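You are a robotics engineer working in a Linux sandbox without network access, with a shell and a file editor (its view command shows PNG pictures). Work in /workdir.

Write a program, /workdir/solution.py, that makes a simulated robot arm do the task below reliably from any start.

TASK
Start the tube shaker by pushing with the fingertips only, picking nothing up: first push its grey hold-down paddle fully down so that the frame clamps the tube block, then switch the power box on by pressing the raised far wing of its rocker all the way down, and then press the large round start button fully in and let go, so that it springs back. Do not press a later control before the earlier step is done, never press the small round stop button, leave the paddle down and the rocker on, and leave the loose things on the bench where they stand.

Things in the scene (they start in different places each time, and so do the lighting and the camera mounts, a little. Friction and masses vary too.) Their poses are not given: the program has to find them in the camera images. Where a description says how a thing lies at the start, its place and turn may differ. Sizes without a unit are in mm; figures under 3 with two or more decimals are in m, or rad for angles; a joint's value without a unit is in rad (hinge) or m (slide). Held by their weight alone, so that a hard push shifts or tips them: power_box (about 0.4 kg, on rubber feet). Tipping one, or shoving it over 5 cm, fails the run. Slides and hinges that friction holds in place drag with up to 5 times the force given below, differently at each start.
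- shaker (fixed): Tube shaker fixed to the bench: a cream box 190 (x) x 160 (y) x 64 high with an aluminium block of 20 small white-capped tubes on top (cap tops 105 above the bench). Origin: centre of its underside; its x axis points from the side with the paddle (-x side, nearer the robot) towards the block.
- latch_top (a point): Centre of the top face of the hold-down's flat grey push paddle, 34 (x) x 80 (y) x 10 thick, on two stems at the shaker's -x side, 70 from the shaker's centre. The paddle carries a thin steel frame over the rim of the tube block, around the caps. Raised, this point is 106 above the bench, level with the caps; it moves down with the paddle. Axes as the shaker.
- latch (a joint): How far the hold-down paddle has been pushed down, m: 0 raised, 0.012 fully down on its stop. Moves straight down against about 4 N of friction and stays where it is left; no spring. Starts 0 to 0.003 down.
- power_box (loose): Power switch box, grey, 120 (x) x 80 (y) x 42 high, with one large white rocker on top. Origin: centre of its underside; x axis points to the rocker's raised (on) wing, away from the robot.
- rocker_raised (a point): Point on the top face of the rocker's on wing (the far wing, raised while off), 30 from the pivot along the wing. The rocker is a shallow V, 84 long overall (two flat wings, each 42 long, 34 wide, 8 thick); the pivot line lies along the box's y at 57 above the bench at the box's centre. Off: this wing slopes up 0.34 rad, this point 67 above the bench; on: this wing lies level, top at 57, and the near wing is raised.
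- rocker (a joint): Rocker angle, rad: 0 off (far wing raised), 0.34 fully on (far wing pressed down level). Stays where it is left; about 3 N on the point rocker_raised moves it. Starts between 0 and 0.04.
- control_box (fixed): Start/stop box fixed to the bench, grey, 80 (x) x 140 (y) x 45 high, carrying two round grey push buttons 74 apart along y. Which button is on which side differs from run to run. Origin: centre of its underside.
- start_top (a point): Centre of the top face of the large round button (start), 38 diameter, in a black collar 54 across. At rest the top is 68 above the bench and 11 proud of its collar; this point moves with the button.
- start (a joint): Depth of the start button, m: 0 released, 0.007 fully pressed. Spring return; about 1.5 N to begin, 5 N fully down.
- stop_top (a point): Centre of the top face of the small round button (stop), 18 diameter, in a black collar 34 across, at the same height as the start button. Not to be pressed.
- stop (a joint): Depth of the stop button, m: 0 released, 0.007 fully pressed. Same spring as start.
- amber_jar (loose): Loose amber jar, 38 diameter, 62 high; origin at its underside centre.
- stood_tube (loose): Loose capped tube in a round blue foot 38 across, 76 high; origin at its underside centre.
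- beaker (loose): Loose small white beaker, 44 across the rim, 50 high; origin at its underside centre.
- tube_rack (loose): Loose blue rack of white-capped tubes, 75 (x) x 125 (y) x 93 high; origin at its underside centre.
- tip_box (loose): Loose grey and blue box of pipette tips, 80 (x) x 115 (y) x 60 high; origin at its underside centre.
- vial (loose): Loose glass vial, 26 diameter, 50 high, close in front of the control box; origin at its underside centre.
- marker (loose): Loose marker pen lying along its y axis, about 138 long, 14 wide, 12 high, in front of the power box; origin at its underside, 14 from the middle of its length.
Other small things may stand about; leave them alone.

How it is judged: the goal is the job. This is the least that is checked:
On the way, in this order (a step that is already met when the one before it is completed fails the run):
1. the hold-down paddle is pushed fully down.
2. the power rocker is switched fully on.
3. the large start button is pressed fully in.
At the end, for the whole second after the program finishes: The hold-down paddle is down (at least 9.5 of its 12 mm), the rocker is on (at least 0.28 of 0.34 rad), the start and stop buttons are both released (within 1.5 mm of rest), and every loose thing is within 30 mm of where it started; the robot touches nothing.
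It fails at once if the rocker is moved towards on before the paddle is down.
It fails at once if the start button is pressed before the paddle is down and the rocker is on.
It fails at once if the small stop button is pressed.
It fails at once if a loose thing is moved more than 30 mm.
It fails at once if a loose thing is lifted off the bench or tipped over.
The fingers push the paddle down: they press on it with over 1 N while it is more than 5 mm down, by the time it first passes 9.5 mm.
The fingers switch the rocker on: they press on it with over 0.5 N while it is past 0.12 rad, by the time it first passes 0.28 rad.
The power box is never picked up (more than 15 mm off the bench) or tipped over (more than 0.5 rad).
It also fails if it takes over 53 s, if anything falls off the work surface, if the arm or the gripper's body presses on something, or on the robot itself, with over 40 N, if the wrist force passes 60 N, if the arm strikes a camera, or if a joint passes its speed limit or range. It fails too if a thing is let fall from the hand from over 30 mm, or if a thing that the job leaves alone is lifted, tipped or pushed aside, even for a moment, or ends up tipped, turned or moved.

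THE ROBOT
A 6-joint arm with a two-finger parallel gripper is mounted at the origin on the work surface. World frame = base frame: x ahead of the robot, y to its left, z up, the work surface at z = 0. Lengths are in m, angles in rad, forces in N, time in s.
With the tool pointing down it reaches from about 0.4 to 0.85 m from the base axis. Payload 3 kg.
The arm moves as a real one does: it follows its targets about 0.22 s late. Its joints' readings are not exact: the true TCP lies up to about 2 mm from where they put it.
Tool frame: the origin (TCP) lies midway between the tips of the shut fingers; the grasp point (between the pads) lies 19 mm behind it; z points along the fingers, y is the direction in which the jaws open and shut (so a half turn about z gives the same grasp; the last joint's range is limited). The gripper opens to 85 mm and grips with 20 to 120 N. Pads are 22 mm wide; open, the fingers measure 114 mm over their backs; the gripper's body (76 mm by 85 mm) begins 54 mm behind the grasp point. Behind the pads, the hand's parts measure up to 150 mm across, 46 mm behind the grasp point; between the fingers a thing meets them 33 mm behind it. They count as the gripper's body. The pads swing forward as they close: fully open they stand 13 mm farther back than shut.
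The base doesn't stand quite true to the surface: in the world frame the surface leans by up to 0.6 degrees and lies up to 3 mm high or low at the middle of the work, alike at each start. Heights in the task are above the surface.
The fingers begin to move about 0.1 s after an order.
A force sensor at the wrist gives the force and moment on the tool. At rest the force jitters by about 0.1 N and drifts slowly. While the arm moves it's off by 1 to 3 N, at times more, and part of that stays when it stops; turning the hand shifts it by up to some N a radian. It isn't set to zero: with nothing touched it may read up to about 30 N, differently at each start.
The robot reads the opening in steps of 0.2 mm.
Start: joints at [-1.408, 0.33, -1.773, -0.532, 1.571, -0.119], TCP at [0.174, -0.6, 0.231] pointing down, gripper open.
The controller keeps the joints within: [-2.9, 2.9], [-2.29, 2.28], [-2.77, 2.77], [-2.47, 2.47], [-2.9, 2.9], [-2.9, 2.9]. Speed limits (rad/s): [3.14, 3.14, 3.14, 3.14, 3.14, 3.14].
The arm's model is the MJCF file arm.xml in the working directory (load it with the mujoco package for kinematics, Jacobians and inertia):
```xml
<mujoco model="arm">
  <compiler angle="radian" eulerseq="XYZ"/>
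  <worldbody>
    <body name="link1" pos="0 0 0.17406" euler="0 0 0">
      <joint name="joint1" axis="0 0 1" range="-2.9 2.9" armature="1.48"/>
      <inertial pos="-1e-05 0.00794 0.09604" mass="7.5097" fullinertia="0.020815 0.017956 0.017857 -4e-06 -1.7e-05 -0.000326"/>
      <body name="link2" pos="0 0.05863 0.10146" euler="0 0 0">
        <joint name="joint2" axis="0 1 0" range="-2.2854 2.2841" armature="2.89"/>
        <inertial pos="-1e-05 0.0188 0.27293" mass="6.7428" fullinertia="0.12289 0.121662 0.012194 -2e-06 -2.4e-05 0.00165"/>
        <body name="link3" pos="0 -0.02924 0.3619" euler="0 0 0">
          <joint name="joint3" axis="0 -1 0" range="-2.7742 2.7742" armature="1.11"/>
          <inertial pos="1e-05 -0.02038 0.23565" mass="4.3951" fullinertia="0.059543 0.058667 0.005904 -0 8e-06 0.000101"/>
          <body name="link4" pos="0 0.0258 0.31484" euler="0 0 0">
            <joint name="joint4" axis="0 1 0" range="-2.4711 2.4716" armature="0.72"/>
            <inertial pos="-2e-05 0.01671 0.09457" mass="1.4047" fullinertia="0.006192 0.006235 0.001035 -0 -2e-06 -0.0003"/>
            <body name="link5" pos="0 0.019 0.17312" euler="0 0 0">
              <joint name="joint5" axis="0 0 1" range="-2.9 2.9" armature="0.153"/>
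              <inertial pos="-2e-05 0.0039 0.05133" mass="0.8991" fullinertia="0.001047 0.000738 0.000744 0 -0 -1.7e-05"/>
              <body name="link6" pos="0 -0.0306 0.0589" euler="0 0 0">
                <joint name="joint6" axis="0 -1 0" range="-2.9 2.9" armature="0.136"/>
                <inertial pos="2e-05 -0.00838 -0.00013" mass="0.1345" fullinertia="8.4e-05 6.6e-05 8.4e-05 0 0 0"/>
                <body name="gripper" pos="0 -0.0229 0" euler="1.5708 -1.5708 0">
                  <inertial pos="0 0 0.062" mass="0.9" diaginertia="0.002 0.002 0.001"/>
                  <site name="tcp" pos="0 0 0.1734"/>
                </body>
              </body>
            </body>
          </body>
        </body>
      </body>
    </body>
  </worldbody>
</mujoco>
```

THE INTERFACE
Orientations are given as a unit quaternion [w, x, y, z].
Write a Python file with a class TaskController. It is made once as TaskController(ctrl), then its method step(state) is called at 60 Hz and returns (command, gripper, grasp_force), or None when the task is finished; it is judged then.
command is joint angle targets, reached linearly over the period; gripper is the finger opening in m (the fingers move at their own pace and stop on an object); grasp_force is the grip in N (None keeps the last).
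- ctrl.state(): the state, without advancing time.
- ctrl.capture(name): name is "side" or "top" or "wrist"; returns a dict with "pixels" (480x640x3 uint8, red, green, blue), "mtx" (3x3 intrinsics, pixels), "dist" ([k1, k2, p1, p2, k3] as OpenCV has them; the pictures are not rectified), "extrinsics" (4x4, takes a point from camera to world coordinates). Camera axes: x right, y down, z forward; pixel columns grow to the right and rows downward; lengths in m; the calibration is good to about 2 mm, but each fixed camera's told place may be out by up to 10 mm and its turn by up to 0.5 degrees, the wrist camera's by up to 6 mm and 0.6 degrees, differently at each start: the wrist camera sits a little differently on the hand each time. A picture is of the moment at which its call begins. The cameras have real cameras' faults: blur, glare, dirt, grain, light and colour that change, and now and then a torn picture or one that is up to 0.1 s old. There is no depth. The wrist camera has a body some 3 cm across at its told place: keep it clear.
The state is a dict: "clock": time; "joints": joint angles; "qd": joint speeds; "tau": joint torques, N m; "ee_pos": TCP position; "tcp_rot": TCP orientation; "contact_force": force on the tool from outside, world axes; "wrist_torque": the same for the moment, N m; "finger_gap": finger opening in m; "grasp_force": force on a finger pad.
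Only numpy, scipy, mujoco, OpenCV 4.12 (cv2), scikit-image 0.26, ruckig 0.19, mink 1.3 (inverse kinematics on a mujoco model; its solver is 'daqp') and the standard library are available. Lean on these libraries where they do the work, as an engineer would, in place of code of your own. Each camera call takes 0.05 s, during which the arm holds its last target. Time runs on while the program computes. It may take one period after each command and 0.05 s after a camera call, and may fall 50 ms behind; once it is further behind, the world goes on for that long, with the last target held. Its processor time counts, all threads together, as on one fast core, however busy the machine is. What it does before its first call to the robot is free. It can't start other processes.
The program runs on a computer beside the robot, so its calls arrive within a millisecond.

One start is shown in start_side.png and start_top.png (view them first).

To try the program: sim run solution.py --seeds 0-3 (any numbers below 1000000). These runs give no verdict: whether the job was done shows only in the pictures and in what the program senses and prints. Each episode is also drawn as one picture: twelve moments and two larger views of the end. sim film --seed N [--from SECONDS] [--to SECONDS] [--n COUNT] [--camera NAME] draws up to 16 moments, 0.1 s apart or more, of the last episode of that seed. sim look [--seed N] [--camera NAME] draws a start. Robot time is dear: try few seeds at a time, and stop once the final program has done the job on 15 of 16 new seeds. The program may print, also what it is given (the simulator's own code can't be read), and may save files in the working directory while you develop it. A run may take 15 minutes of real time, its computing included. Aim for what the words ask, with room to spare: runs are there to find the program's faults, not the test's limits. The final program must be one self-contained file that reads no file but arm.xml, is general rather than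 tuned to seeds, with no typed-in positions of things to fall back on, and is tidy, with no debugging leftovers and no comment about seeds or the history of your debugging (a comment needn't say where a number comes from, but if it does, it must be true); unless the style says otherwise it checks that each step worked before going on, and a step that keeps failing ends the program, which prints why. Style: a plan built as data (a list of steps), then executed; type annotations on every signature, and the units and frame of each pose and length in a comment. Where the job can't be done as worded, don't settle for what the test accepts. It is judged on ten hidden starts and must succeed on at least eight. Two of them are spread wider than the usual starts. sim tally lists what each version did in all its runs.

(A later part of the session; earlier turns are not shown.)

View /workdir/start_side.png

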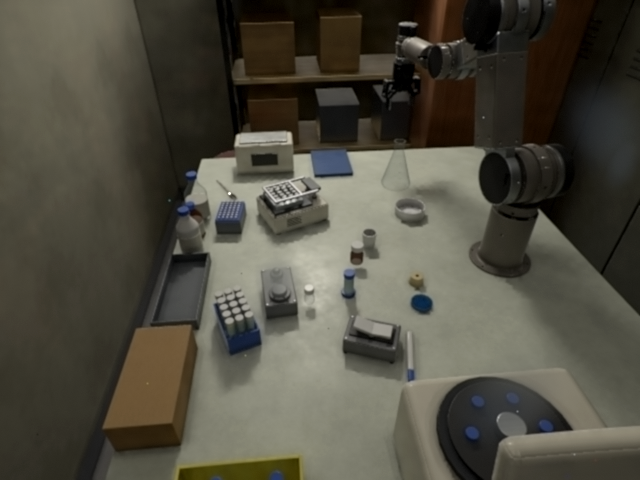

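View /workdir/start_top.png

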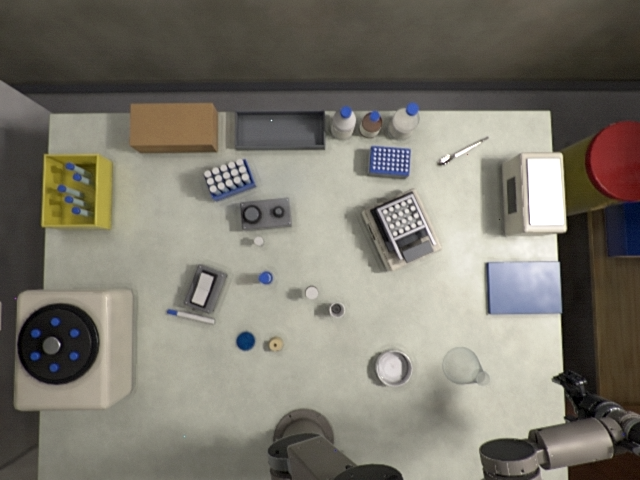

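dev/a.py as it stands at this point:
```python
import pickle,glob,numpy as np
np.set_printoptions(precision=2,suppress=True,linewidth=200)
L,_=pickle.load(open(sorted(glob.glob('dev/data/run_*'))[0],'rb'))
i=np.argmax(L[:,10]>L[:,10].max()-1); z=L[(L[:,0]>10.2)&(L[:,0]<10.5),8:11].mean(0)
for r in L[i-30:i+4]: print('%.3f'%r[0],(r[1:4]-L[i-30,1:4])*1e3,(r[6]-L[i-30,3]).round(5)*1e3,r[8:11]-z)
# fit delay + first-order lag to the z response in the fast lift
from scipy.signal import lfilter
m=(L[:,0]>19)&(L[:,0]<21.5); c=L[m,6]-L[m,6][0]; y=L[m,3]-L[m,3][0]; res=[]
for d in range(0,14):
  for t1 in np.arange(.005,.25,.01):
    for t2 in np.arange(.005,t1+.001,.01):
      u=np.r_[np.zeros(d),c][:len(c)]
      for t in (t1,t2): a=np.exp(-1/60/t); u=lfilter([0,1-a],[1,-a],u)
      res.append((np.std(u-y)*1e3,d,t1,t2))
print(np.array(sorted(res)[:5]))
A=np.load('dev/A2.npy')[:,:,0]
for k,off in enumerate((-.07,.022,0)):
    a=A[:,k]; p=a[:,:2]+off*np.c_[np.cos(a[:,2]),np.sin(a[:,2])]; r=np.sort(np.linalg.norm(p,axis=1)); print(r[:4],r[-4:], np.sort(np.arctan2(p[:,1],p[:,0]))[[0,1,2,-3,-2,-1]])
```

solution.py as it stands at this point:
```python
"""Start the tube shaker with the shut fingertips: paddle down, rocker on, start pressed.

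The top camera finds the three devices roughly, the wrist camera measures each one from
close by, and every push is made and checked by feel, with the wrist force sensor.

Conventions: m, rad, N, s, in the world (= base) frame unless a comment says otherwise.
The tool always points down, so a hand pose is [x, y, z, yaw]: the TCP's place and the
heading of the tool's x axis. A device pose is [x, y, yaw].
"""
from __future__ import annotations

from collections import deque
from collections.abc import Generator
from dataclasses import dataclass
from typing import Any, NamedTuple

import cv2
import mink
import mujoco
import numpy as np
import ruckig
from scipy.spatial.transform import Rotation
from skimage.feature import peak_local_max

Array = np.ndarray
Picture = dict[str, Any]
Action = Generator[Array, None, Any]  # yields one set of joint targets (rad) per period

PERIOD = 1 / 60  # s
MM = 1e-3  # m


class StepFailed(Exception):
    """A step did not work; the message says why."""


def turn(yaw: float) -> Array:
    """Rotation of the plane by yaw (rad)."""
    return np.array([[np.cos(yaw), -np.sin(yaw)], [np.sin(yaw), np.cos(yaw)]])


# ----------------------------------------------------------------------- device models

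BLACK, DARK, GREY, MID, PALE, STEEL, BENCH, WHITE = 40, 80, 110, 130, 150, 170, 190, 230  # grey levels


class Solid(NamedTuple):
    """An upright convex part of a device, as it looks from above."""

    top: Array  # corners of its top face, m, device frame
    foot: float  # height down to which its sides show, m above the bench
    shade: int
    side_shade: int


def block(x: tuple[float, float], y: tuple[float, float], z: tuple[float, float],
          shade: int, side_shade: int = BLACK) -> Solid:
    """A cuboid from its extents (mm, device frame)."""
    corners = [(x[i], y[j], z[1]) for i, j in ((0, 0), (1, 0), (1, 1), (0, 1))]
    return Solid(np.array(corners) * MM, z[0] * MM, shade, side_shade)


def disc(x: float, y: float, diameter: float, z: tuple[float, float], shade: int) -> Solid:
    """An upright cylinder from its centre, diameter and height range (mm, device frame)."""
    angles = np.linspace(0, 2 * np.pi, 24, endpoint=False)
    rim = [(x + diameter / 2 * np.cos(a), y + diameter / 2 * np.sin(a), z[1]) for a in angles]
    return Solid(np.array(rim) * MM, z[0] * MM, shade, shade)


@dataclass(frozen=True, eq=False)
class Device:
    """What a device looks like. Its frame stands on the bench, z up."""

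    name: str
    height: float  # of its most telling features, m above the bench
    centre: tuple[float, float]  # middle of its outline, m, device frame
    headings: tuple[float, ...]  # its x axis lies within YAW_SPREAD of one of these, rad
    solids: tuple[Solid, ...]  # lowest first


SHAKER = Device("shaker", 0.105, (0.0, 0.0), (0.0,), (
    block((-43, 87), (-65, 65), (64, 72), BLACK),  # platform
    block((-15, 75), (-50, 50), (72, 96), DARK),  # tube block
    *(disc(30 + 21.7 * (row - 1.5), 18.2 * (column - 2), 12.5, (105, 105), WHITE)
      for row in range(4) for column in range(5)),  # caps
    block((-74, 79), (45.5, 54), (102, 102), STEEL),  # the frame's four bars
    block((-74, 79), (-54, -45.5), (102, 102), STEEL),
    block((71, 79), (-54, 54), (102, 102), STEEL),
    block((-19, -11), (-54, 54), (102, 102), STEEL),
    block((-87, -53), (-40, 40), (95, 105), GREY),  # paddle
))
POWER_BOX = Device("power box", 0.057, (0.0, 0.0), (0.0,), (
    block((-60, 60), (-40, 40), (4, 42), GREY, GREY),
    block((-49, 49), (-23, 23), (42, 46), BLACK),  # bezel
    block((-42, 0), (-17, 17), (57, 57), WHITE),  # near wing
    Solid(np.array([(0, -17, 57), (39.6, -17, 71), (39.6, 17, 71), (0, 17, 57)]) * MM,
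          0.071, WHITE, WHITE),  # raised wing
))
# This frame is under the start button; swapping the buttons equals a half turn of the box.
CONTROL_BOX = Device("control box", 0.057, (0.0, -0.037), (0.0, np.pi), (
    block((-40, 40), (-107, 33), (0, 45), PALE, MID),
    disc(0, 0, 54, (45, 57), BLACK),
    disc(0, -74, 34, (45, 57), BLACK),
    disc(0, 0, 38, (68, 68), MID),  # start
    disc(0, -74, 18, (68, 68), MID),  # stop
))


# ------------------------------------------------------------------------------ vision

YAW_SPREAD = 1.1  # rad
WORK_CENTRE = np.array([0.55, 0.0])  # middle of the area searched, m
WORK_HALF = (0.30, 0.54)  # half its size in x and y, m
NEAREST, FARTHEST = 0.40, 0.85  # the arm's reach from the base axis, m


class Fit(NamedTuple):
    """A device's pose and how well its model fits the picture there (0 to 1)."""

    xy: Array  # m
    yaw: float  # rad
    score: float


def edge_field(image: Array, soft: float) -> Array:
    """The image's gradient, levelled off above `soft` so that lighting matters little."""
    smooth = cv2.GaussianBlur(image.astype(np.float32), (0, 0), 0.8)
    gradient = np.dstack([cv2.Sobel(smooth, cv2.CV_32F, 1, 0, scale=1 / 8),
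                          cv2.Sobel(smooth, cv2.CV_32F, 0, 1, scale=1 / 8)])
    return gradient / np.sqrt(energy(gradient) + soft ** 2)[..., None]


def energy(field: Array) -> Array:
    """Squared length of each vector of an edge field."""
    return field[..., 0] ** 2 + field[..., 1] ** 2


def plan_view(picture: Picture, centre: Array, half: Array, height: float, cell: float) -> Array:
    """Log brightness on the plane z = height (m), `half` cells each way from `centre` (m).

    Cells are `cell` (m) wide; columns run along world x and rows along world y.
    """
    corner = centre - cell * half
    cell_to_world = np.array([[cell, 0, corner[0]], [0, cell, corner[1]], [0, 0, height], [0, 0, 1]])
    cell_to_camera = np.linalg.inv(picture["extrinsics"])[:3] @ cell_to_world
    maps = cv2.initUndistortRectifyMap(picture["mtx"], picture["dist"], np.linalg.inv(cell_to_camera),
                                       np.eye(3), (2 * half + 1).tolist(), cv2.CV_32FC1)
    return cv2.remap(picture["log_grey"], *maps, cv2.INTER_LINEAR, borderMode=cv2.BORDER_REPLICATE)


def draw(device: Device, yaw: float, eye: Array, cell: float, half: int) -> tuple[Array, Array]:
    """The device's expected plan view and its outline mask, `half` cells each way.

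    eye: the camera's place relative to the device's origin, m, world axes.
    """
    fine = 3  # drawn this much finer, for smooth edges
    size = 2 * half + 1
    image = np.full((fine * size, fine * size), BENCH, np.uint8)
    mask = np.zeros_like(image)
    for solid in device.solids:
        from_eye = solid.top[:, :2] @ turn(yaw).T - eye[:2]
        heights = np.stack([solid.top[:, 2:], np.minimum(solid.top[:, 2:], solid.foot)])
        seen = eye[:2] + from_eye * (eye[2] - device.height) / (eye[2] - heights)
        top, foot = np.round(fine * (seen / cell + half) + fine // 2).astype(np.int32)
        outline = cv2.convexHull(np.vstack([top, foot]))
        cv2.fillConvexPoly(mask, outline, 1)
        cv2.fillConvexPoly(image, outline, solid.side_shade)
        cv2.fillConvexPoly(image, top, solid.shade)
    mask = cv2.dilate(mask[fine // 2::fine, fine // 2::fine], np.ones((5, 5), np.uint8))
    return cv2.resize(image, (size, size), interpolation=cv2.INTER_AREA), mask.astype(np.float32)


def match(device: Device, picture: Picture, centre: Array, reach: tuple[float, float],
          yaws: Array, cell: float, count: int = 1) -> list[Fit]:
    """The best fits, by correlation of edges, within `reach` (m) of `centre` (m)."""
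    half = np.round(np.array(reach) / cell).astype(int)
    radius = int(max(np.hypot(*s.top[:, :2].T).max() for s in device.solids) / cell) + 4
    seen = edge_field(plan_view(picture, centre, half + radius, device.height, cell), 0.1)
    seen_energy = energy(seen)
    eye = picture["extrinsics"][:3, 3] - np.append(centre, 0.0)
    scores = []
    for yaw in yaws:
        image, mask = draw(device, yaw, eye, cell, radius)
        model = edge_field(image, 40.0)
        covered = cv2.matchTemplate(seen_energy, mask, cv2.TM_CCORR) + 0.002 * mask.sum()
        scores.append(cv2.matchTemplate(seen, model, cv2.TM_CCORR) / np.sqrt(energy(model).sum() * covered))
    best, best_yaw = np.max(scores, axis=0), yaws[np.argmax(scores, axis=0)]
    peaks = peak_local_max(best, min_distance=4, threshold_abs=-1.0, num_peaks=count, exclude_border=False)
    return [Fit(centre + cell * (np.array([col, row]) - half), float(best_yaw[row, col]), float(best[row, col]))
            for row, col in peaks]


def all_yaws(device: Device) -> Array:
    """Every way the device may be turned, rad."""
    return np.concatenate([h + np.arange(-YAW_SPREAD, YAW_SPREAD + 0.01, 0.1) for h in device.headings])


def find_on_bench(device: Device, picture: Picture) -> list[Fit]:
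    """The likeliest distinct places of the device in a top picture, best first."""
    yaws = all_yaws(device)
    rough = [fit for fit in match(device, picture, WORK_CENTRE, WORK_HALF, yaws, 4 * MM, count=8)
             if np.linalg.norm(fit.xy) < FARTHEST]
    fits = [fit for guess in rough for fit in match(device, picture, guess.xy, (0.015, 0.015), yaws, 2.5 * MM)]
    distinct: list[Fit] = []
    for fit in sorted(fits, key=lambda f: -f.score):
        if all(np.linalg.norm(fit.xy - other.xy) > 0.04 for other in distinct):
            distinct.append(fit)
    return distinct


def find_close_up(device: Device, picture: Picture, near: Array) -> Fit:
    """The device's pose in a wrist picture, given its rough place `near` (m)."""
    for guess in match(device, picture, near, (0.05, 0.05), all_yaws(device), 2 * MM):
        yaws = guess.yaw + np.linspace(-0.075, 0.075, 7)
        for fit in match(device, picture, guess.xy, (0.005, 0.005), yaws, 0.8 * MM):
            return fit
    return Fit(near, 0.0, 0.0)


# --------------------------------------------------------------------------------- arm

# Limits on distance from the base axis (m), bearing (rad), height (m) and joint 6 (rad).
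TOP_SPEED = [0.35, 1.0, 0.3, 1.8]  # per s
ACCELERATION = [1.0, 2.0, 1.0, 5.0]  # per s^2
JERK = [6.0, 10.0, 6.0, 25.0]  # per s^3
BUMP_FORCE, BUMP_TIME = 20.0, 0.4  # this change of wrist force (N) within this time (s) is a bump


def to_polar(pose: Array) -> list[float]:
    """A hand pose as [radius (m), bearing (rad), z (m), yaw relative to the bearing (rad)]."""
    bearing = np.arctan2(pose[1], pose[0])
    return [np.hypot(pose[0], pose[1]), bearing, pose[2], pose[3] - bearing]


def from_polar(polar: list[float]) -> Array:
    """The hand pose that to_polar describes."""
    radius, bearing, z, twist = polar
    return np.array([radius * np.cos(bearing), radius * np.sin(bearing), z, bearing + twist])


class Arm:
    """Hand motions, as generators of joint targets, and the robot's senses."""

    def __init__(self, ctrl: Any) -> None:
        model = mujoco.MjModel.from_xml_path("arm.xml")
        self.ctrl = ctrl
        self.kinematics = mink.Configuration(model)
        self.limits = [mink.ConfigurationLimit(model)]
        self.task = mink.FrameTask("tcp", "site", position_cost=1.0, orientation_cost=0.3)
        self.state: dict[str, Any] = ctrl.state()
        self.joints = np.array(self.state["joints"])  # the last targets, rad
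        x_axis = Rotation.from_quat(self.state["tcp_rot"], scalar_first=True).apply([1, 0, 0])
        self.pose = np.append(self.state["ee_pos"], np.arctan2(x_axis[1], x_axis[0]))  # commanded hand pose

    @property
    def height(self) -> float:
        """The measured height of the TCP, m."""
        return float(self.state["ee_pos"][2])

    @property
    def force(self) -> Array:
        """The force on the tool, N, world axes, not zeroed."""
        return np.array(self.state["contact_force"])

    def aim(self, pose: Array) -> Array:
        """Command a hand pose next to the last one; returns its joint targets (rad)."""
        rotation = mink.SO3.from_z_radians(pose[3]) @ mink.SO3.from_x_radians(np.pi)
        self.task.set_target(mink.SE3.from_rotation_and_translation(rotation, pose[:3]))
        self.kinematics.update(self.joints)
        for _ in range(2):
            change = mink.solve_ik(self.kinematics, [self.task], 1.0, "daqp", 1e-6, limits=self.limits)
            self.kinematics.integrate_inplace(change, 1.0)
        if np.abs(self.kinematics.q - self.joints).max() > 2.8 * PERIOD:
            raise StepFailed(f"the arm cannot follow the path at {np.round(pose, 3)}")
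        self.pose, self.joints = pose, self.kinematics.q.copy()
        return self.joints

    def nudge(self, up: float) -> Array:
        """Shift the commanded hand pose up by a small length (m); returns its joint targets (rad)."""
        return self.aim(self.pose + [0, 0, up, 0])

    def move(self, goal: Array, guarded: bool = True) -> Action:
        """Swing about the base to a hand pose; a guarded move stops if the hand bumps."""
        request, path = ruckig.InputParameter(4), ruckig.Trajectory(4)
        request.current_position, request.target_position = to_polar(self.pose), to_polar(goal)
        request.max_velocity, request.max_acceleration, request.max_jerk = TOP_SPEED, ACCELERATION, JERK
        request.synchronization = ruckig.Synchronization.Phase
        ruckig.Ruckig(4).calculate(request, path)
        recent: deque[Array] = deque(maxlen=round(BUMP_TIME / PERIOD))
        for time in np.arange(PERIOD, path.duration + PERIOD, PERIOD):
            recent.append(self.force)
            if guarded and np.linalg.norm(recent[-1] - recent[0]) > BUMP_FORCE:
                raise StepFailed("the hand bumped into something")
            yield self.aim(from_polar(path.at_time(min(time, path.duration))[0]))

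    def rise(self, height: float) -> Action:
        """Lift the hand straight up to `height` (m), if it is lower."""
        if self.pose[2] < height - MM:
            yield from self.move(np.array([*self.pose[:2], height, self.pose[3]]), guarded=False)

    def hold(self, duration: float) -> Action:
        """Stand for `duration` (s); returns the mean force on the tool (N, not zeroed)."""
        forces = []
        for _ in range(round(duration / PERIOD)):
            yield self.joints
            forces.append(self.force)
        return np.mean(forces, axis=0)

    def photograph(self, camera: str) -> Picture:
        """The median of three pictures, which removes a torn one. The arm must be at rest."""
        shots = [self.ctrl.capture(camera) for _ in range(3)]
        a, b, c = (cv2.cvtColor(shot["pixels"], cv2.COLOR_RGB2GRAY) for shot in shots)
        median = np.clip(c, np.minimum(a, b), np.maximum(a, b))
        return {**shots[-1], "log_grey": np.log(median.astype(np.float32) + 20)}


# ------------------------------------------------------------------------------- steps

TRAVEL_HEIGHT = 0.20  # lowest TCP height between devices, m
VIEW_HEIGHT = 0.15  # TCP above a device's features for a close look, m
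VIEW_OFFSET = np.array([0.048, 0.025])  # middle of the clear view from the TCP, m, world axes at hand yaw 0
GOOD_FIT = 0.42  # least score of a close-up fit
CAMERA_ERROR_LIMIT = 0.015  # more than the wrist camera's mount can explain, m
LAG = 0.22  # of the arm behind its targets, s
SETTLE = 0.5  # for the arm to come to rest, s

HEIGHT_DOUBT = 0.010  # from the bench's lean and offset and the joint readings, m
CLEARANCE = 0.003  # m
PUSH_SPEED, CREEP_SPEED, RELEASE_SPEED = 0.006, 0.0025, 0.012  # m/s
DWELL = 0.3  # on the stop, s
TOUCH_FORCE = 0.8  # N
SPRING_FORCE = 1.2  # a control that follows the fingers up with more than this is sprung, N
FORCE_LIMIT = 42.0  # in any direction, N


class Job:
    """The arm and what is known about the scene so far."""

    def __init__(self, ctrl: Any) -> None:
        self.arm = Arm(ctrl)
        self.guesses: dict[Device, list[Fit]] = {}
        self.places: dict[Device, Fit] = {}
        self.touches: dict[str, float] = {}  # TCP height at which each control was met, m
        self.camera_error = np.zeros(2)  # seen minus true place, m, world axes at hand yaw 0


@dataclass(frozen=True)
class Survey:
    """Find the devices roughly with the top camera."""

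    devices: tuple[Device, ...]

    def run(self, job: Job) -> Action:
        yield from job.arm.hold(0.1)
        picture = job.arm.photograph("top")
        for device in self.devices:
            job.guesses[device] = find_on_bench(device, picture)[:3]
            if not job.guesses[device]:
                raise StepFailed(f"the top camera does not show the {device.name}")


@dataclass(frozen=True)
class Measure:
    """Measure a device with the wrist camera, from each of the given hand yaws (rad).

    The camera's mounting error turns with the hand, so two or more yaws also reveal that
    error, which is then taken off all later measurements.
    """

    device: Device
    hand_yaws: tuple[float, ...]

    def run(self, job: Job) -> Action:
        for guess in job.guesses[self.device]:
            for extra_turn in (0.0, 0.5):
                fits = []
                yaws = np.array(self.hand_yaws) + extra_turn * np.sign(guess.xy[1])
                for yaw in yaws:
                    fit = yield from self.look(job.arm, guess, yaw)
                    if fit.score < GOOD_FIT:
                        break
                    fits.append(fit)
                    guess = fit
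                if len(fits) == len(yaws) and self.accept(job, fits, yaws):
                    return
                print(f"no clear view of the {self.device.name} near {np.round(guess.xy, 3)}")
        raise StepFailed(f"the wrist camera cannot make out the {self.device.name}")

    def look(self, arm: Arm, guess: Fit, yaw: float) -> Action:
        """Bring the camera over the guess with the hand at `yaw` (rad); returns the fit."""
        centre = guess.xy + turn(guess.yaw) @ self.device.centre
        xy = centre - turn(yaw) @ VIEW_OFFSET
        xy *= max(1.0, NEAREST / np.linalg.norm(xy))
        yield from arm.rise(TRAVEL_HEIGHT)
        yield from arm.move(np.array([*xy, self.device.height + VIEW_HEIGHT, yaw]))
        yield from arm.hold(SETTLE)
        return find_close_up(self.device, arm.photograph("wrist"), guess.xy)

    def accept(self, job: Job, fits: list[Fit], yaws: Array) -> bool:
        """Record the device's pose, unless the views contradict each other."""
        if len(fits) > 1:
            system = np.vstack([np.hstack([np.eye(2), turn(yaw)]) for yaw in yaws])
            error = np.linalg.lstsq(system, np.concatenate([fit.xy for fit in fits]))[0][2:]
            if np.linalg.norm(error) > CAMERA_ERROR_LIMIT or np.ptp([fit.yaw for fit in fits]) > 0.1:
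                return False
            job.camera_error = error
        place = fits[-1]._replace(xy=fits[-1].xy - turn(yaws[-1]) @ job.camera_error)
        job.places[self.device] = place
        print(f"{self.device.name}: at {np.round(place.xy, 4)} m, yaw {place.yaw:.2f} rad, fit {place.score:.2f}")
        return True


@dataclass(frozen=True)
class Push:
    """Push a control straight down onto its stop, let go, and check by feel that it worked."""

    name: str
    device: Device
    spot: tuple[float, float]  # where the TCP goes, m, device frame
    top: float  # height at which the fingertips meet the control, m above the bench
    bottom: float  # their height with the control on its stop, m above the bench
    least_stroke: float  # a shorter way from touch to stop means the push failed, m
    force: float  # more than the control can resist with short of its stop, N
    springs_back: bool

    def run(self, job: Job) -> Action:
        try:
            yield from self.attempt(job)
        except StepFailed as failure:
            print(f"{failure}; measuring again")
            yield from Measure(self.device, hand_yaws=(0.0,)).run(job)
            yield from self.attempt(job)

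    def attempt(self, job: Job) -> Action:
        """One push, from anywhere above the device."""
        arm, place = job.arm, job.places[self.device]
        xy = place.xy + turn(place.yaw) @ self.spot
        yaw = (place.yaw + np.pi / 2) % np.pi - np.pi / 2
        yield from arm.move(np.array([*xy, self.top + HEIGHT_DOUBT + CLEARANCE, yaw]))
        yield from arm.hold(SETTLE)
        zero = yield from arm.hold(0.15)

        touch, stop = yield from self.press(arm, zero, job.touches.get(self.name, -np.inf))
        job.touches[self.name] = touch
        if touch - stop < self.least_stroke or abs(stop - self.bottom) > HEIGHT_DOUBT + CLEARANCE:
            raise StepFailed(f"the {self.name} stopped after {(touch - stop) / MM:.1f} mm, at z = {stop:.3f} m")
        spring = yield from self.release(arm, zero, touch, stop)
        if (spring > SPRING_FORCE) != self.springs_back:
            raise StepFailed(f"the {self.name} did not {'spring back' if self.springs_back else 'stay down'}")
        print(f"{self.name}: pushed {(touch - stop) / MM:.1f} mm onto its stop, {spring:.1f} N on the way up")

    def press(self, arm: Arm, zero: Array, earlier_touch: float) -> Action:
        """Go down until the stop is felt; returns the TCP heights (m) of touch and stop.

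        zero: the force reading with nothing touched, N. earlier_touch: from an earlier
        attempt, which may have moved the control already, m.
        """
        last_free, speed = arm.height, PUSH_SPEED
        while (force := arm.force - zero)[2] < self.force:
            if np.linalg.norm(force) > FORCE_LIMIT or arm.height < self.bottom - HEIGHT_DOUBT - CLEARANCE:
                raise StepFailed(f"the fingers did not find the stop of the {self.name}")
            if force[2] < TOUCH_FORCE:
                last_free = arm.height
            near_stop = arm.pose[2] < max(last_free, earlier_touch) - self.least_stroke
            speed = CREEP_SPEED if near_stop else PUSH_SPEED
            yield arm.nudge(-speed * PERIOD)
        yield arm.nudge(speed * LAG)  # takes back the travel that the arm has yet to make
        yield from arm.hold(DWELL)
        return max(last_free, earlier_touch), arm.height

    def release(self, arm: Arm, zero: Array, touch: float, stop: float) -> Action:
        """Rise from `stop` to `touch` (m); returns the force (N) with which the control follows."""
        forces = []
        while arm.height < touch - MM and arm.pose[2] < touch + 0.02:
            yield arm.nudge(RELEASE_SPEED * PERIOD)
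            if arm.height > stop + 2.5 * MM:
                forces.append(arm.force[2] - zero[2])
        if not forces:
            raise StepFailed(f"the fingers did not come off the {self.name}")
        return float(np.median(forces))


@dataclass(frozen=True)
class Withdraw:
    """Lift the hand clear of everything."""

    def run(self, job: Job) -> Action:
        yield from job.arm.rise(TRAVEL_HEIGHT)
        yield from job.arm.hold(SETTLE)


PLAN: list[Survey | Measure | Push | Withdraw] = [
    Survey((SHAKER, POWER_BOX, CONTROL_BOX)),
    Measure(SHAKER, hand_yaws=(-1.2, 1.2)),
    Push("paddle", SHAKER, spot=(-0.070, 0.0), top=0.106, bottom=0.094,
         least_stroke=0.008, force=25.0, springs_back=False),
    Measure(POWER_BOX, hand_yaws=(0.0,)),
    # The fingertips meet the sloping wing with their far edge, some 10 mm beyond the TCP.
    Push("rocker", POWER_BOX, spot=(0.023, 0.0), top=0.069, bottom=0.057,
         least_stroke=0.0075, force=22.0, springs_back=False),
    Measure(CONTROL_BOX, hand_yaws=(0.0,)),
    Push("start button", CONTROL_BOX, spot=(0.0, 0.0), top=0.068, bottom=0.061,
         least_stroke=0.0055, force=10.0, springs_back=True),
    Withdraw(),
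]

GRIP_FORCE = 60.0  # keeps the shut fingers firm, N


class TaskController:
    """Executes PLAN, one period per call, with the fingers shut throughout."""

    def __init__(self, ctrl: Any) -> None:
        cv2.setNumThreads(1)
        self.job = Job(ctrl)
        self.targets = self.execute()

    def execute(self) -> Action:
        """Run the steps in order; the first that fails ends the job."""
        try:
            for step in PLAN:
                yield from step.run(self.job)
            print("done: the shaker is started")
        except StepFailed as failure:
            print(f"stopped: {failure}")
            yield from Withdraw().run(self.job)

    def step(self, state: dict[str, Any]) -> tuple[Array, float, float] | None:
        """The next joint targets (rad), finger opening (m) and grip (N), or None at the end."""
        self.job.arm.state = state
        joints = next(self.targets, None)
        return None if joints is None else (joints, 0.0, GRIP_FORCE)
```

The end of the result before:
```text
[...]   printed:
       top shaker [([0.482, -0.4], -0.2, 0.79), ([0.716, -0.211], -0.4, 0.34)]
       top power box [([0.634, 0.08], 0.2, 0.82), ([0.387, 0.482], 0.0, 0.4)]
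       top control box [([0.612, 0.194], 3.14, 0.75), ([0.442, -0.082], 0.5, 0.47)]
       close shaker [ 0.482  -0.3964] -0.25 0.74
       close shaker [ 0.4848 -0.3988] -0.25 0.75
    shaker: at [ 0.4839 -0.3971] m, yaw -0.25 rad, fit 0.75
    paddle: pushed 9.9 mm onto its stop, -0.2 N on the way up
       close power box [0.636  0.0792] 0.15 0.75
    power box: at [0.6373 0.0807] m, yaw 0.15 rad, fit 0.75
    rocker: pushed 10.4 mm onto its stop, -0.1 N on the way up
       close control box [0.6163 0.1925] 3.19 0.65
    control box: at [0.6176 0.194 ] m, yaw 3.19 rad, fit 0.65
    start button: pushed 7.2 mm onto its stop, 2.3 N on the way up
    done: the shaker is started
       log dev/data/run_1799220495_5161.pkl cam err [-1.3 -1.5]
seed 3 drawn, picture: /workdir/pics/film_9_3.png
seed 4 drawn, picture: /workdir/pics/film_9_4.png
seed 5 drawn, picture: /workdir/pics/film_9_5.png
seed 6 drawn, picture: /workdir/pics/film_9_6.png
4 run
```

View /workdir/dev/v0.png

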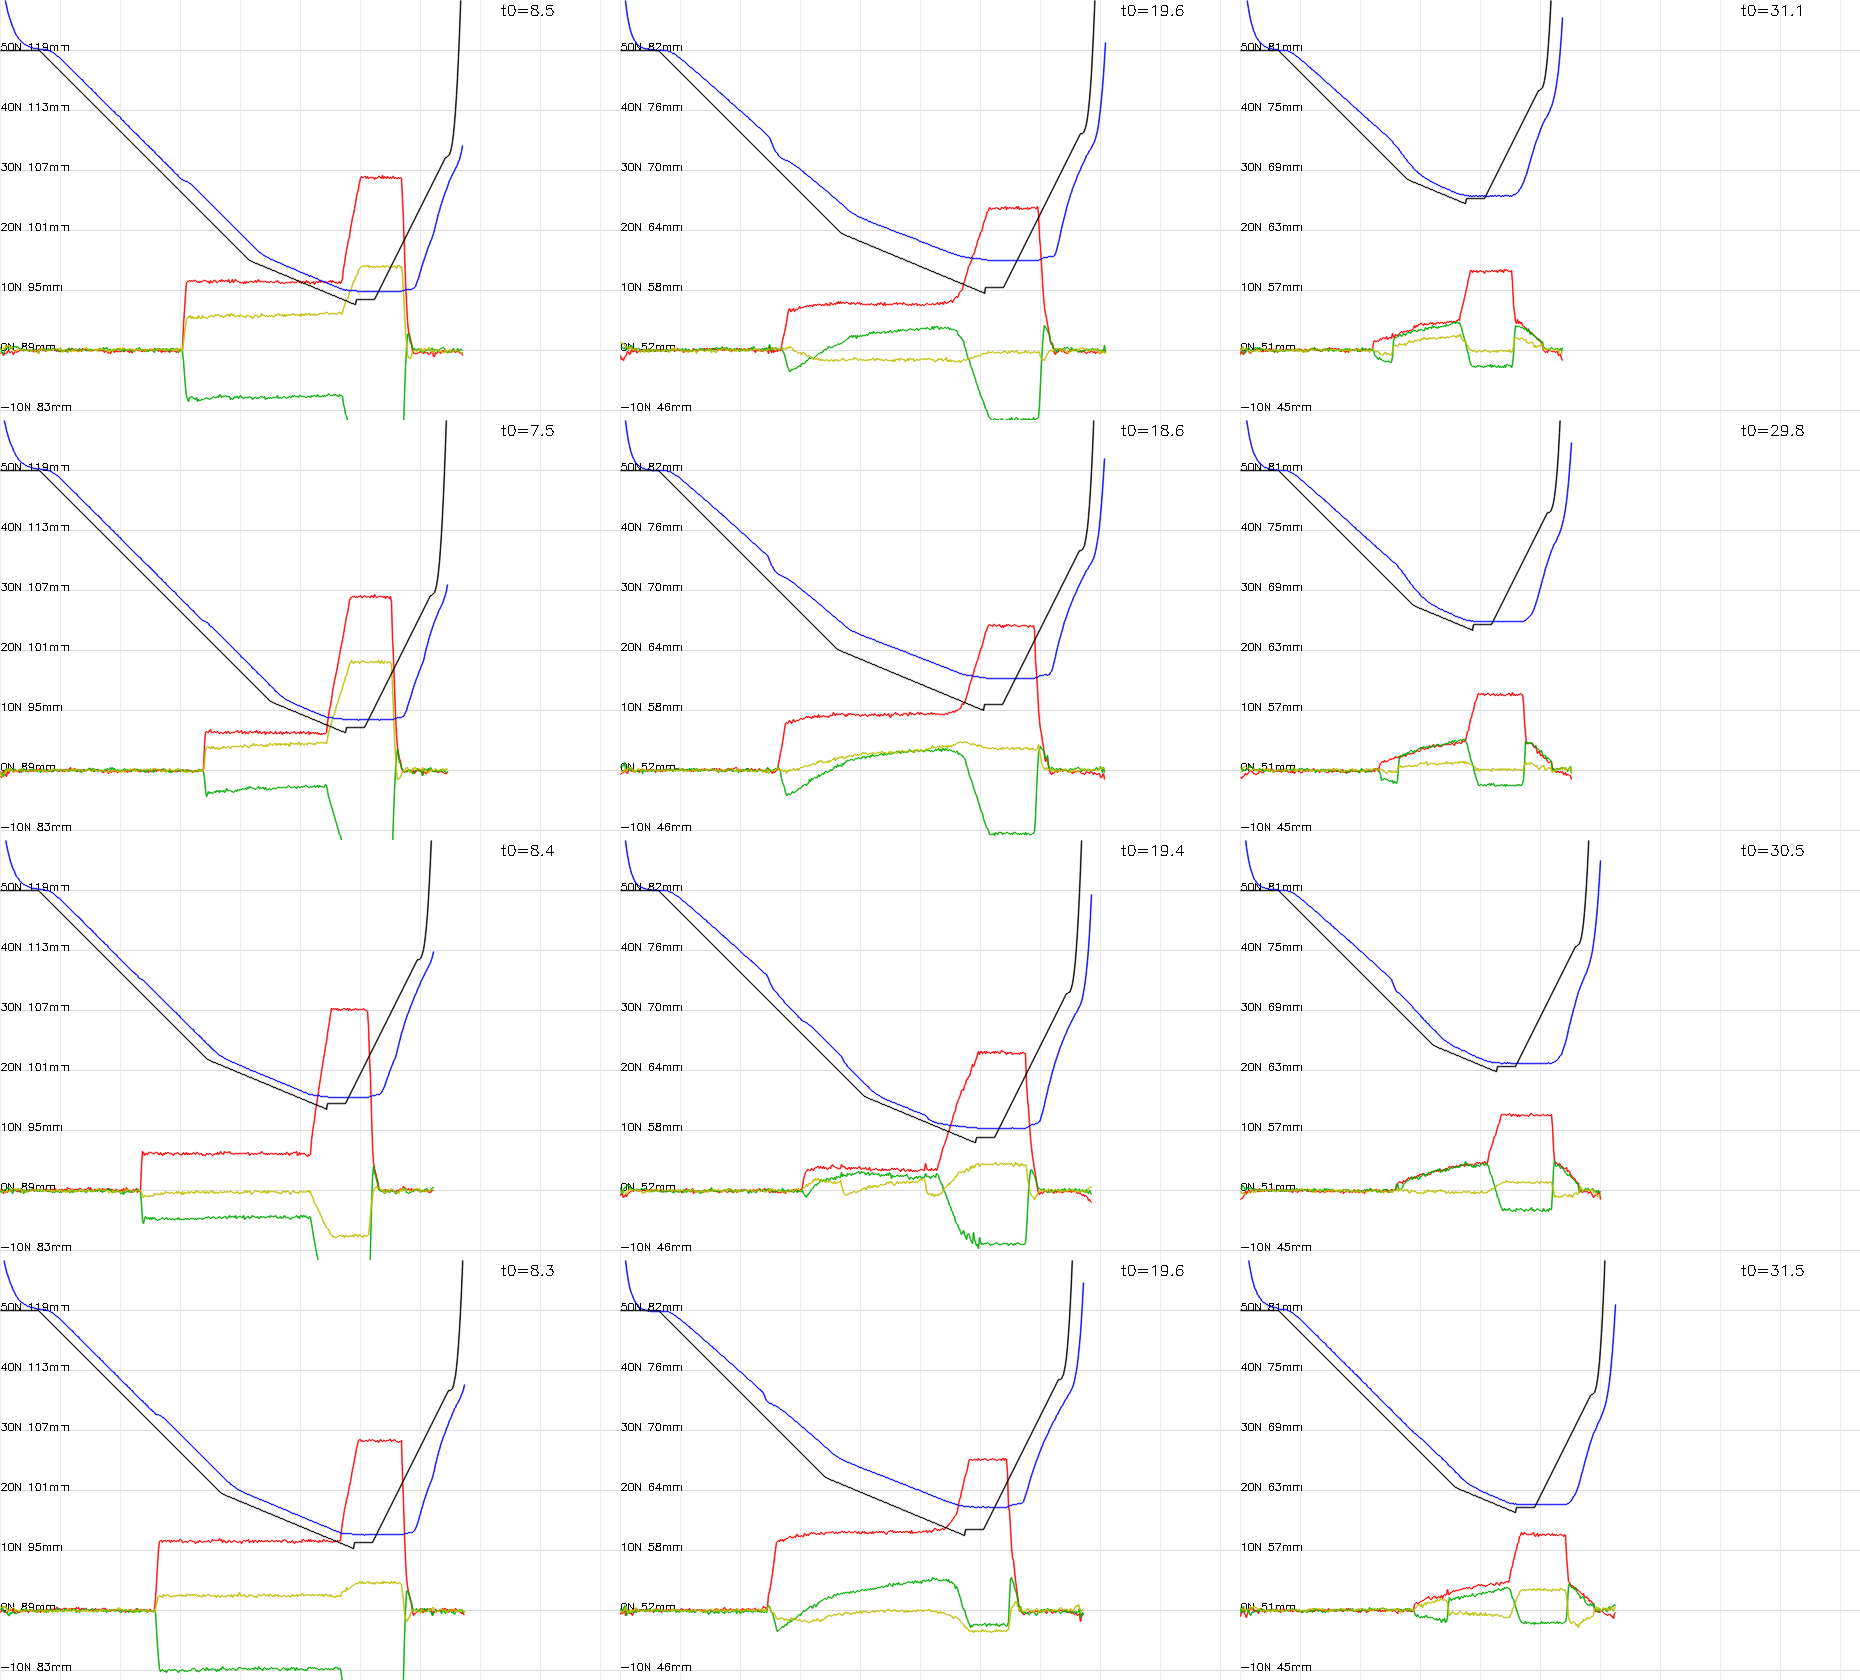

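```bash
cd /workdir; cat > dev/w.py <<'E'
import pickle,sys,numpy as np,cv2
sys.path.insert(0,'.')
import solution as S
rows=[]
for fn in sys.argv[1:]:
    L,R=pickle.load(open(fn,'rb')); ims=[]
    for name,p,n,f in R[-4:]:
        im=np.clip((np.exp(p['log_grey'])-20)*1.3,0,255).astype('u1'); im=cv2.cvtColor(im,cv2.COLOR_GRAY2BGR)
        d={x.name:x for x in (S.SHAKER,S.POWER_BOX,S.CONTROL_BOX)}[name]; E=np.linalg.inv(p['extrinsics'])
        for so in d.solids:
            P=np.c_[so.top[:,:2]@S.turn(f[1]).T+f[0],so.top[:,2]]
            uv=cv2.projectPoints(P,cv2.Rodrigues(E[:3,:3])[0],E[:3,3],p['mtx'],p['dist'])[0].reshape(-1,2)
            for u in uv[::max(1,len(uv)//8)]: cv2.circle(im,u.round().astype(int),1,(0,255,0),-1)
        im=im[:330,110:560].copy(); cv2.putText(im,'%.2f'%f[2],(5,20),0,.7,(0,0,255),2); ims.append(im)
    rows.append(np.hstack(ims))
    F=L[:,8:11]; fr=np.convolve(L[:,3]<.118,np.ones(61),'same')==0; print(fn,'max free dF',np.linalg.norm(F[24:]-F[:-24],axis=1)[fr[24:]].max().round(1))
cv2.imwrite('dev/v1.png',np.vstack(rows))
E
python dev/w.py dev/data/run_*; sim film --seed 4 --from 19 --to 38 --n 12 --camera wrist
```

View /workdir/dev/v1.png

View /workdir/pics/film_9_4.png

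```text
dev/data/run_1799220495_3618.pkl max free dF 5.6
dev/data/run_1799220495_5161.pkl max free dF 4.9
dev/data/run_1799220495_6281.pkl max free dF 4.9
dev/data/run_1799220496_3584.pkl max free dF 5.3
picture: /workdir/pics/part_0_4.png
```

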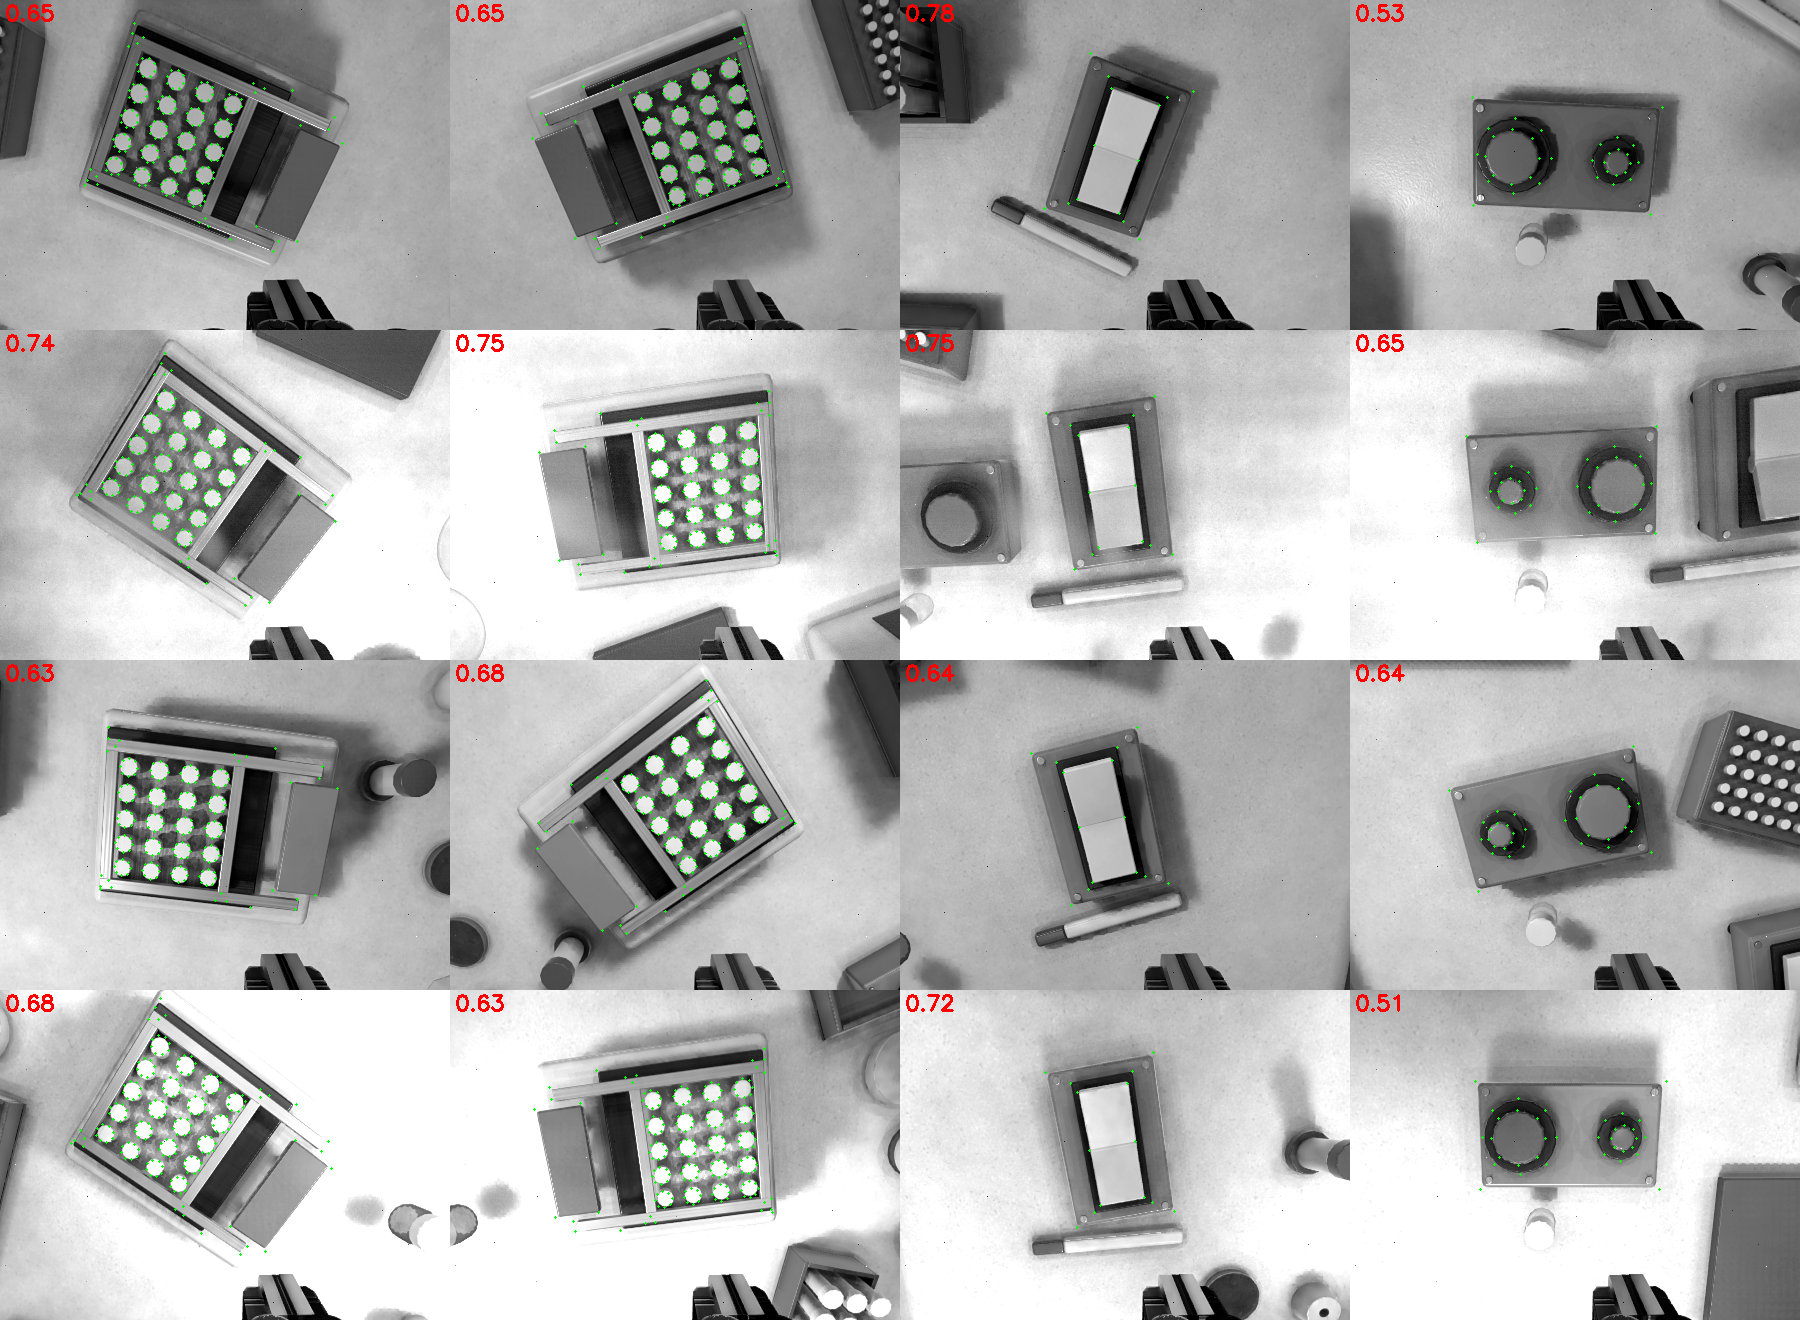

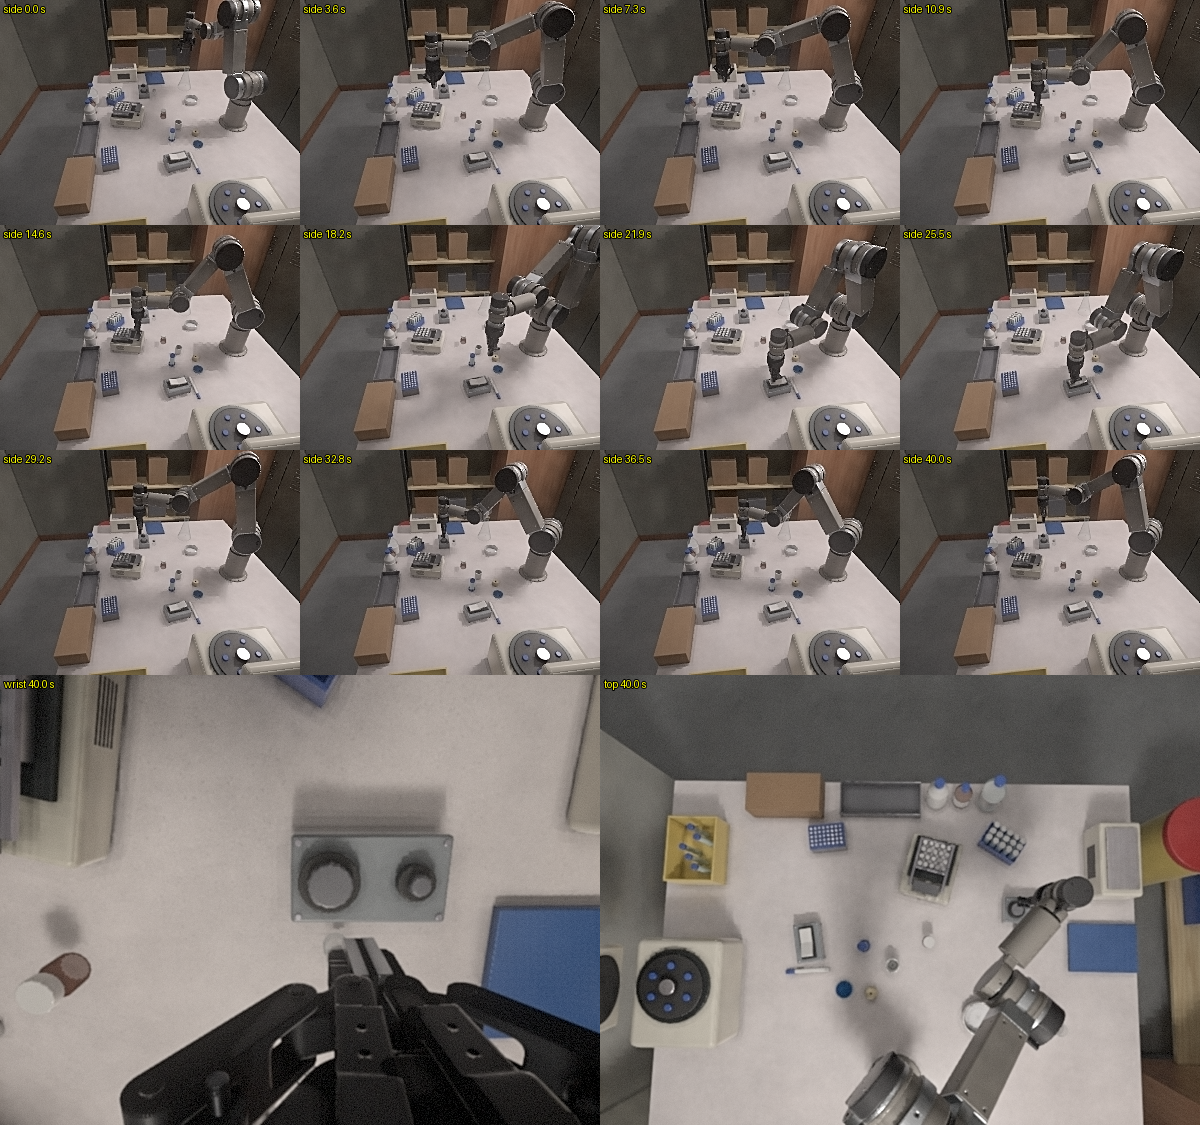

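```bash
cd /workdir; python - <<'E'
s=open('solution.py').read()
a=s.index('def find_close_up'); b=s.index('# --------------------------------------------------------------------------------- arm')
s=s[:a]+'''def find_close_up(device: Device, picture: Picture, near: Array) -> Fit:
    """The device's pose in a wrist picture, given its rough place `near` (m)."""
    fits = [Fit(near, 0.0, 0.0)]
    for guess in match(device, picture, near, (0.05, 0.05), all_yaws(device), 2 * MM):
        yaws = guess.yaw + np.linspace(-0.075, 0.075, 7)
        for height_error in np.linspace(-0.012, 0.012, 5):  # of the camera above the bench, m
            extrinsics = np.array(picture["extrinsics"])
            extrinsics[2, 3] += height_error
            fits += match(device, {**picture, "extrinsics": extrinsics}, guess.xy, (0.006, 0.006), yaws, MM)
    return max(fits, key=lambda fit: fit.score)


'''+s[b:]
open('solution.py','w').write(s)
E
cat > dev/s.py <<'E'
import pickle,sys,glob,time,numpy as np,cv2
sys.path.insert(0,'.')
import solution as S
cv2.setNumThreads(1); np.set_printoptions(precision=2,suppress=True,linewidth=200)
D={x.name:x for x in (S.SHAKER,S.POWER_BOX,S.CONTROL_BOX)}; rng=np.random.default_rng(0)
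out={k:[] for k in D}
for fn in glob.glob('dev/data/run_*')+glob.glob('dev/old/run_*'):
    for name,p,n,f in pickle.load(open(fn,'rb'))[1]:
        t=time.process_time(); g=S.find_close_up(D[name],p,n); t=time.process_time()-t
        I=np.exp(p['log_grey'])-20; r=[t,f[2],g.score]; e=[]
        for J in (cv2.GaussianBlur(I,(0,0),2.5), I*.4+110, I*.35+rng.normal(0,3,I.shape), I+rng.normal(0,10,I.shape)):
            h=S.find_close_up(D[name],{**p,'log_grey':np.log(np.clip(J,0,255).astype('f4')+20)},n+rng.uniform(-.025,.025,2)); r.append(h.score); e.append(np.linalg.norm(h.xy-g.xy)*1e3)
        w=max(S.find_close_up(d,p,n).score for k,d in D.items() if k!=name)
        off=max([h.score for a in range(4) for h in [S.find_close_up(D[name],p,n+S.turn(a*np.pi/2+g.yaw)@[.075,0])] if np.linalg.norm(h.xy-g.xy)>.01]+[0])
        out[name].append(r+[max(e),w,off])
print('time old new blur haze dark noise maxerr wrongdev offplace')
for k,v in out.items(): print(k); print(np.min(v,0)); print(np.max(v,0))
E
OMP_NUM_THREADS=1 python dev/s.py
```

View /workdir/pics/part_0_4.png

```text
time old new blur haze dark noise maxerr wrongdev offplace
shaker
[0.32 0.63 0.74 0.73 0.8  0.75 0.7  0.43 0.23 0.4 ]
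[0.42 0.81 0.83 0.8  0.86 0.83 0.81 1.12 0.38 0.53]
power box
[0.19 0.64 0.67 0.67 0.75 0.69 0.65 0.62 0.25 0.4 ]
[0.21 0.78 0.84 0.79 0.85 0.82 0.79 1.25 0.28 0.56]
control box
[0.39 0.51 0.57 0.65 0.56 0.55 0.51 0.47 0.21 0.3 ]
[0.41 0.67 0.74 0.74 0.71 0.71 0.68 1.41 0.28 0.34]
```

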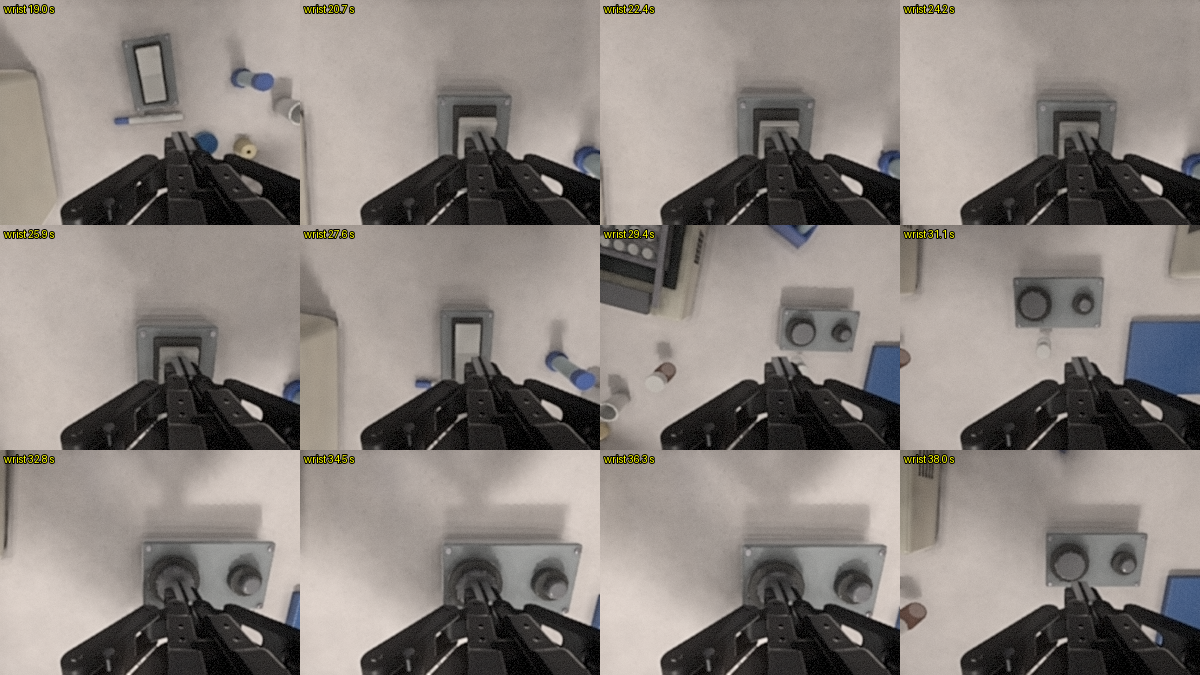

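```bash
cd /workdir; python - <<'E'
s=open('solution.py').read()
s=s.replace('''                    fits.append(fit)
                    guess = fit
''','''                    surprise, guess = np.linalg.norm(fit.xy - guess.xy), fit
                    if surprise > GUESS_ERROR_LIMIT:
                        break
                    fits.append(fit)
''').replace('''CAMERA_ERROR_LIMIT =''','''GUESS_ERROR_LIMIT = 0.035  # a fit farther than this from its guess needs a second look, m
CAMERA_ERROR_LIMIT =''')
open('solution.py','w').write(s)
import numpy as np
A=np.load('dev/A2.npy')[:,:,0]
for k,off in enumerate((-.07,.022,0)):
    a=A[:,k]; p=a[:,:2]+off*np.c_[np.cos(a[:,2]),np.sin(a[:,2])]; b=np.arctan2(p[:,1],p[:,0])
    d=np.hypot(np.maximum(p[:,0]-.416,0),np.maximum(.49-p[:,1],0))
    print([(int(i)+100,p[i].round(2).tolist()) for i in list(np.argsort(-b)[:3])+list(np.argsort(b)[:2])],[(int(i)+100,d[i].round(3)) for i in np.argsort(d)[:3]])
E
```

```text
[(210, [0.29, 0.39]), (148, [0.33, 0.36]), (197, [0.3, 0.32]), (127, [0.27, -0.32]), (108, [0.3, -0.34])] [(145, np.float64(0.097)), (210, np.float64(0.102)), (136, np.float64(0.106))]
[(153, [0.43, 0.4]), (123, [0.4, 0.34]), (169, [0.44, 0.37]), (172, [0.38, -0.41]), (170, [0.4, -0.38])] [(153, np.float64(0.087)), (169, np.float64(0.121)), (154, np.float64(0.127))]
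[(164, [0.5, 0.54]), (112, [0.37, 0.35]), (172, [0.41, 0.38]), (132, [0.37, -0.56]), (141, [0.3, -0.35])] [(164, np.float64(0.086)), (172, np.float64(0.112)), (166, np.float64(0.128))]
```

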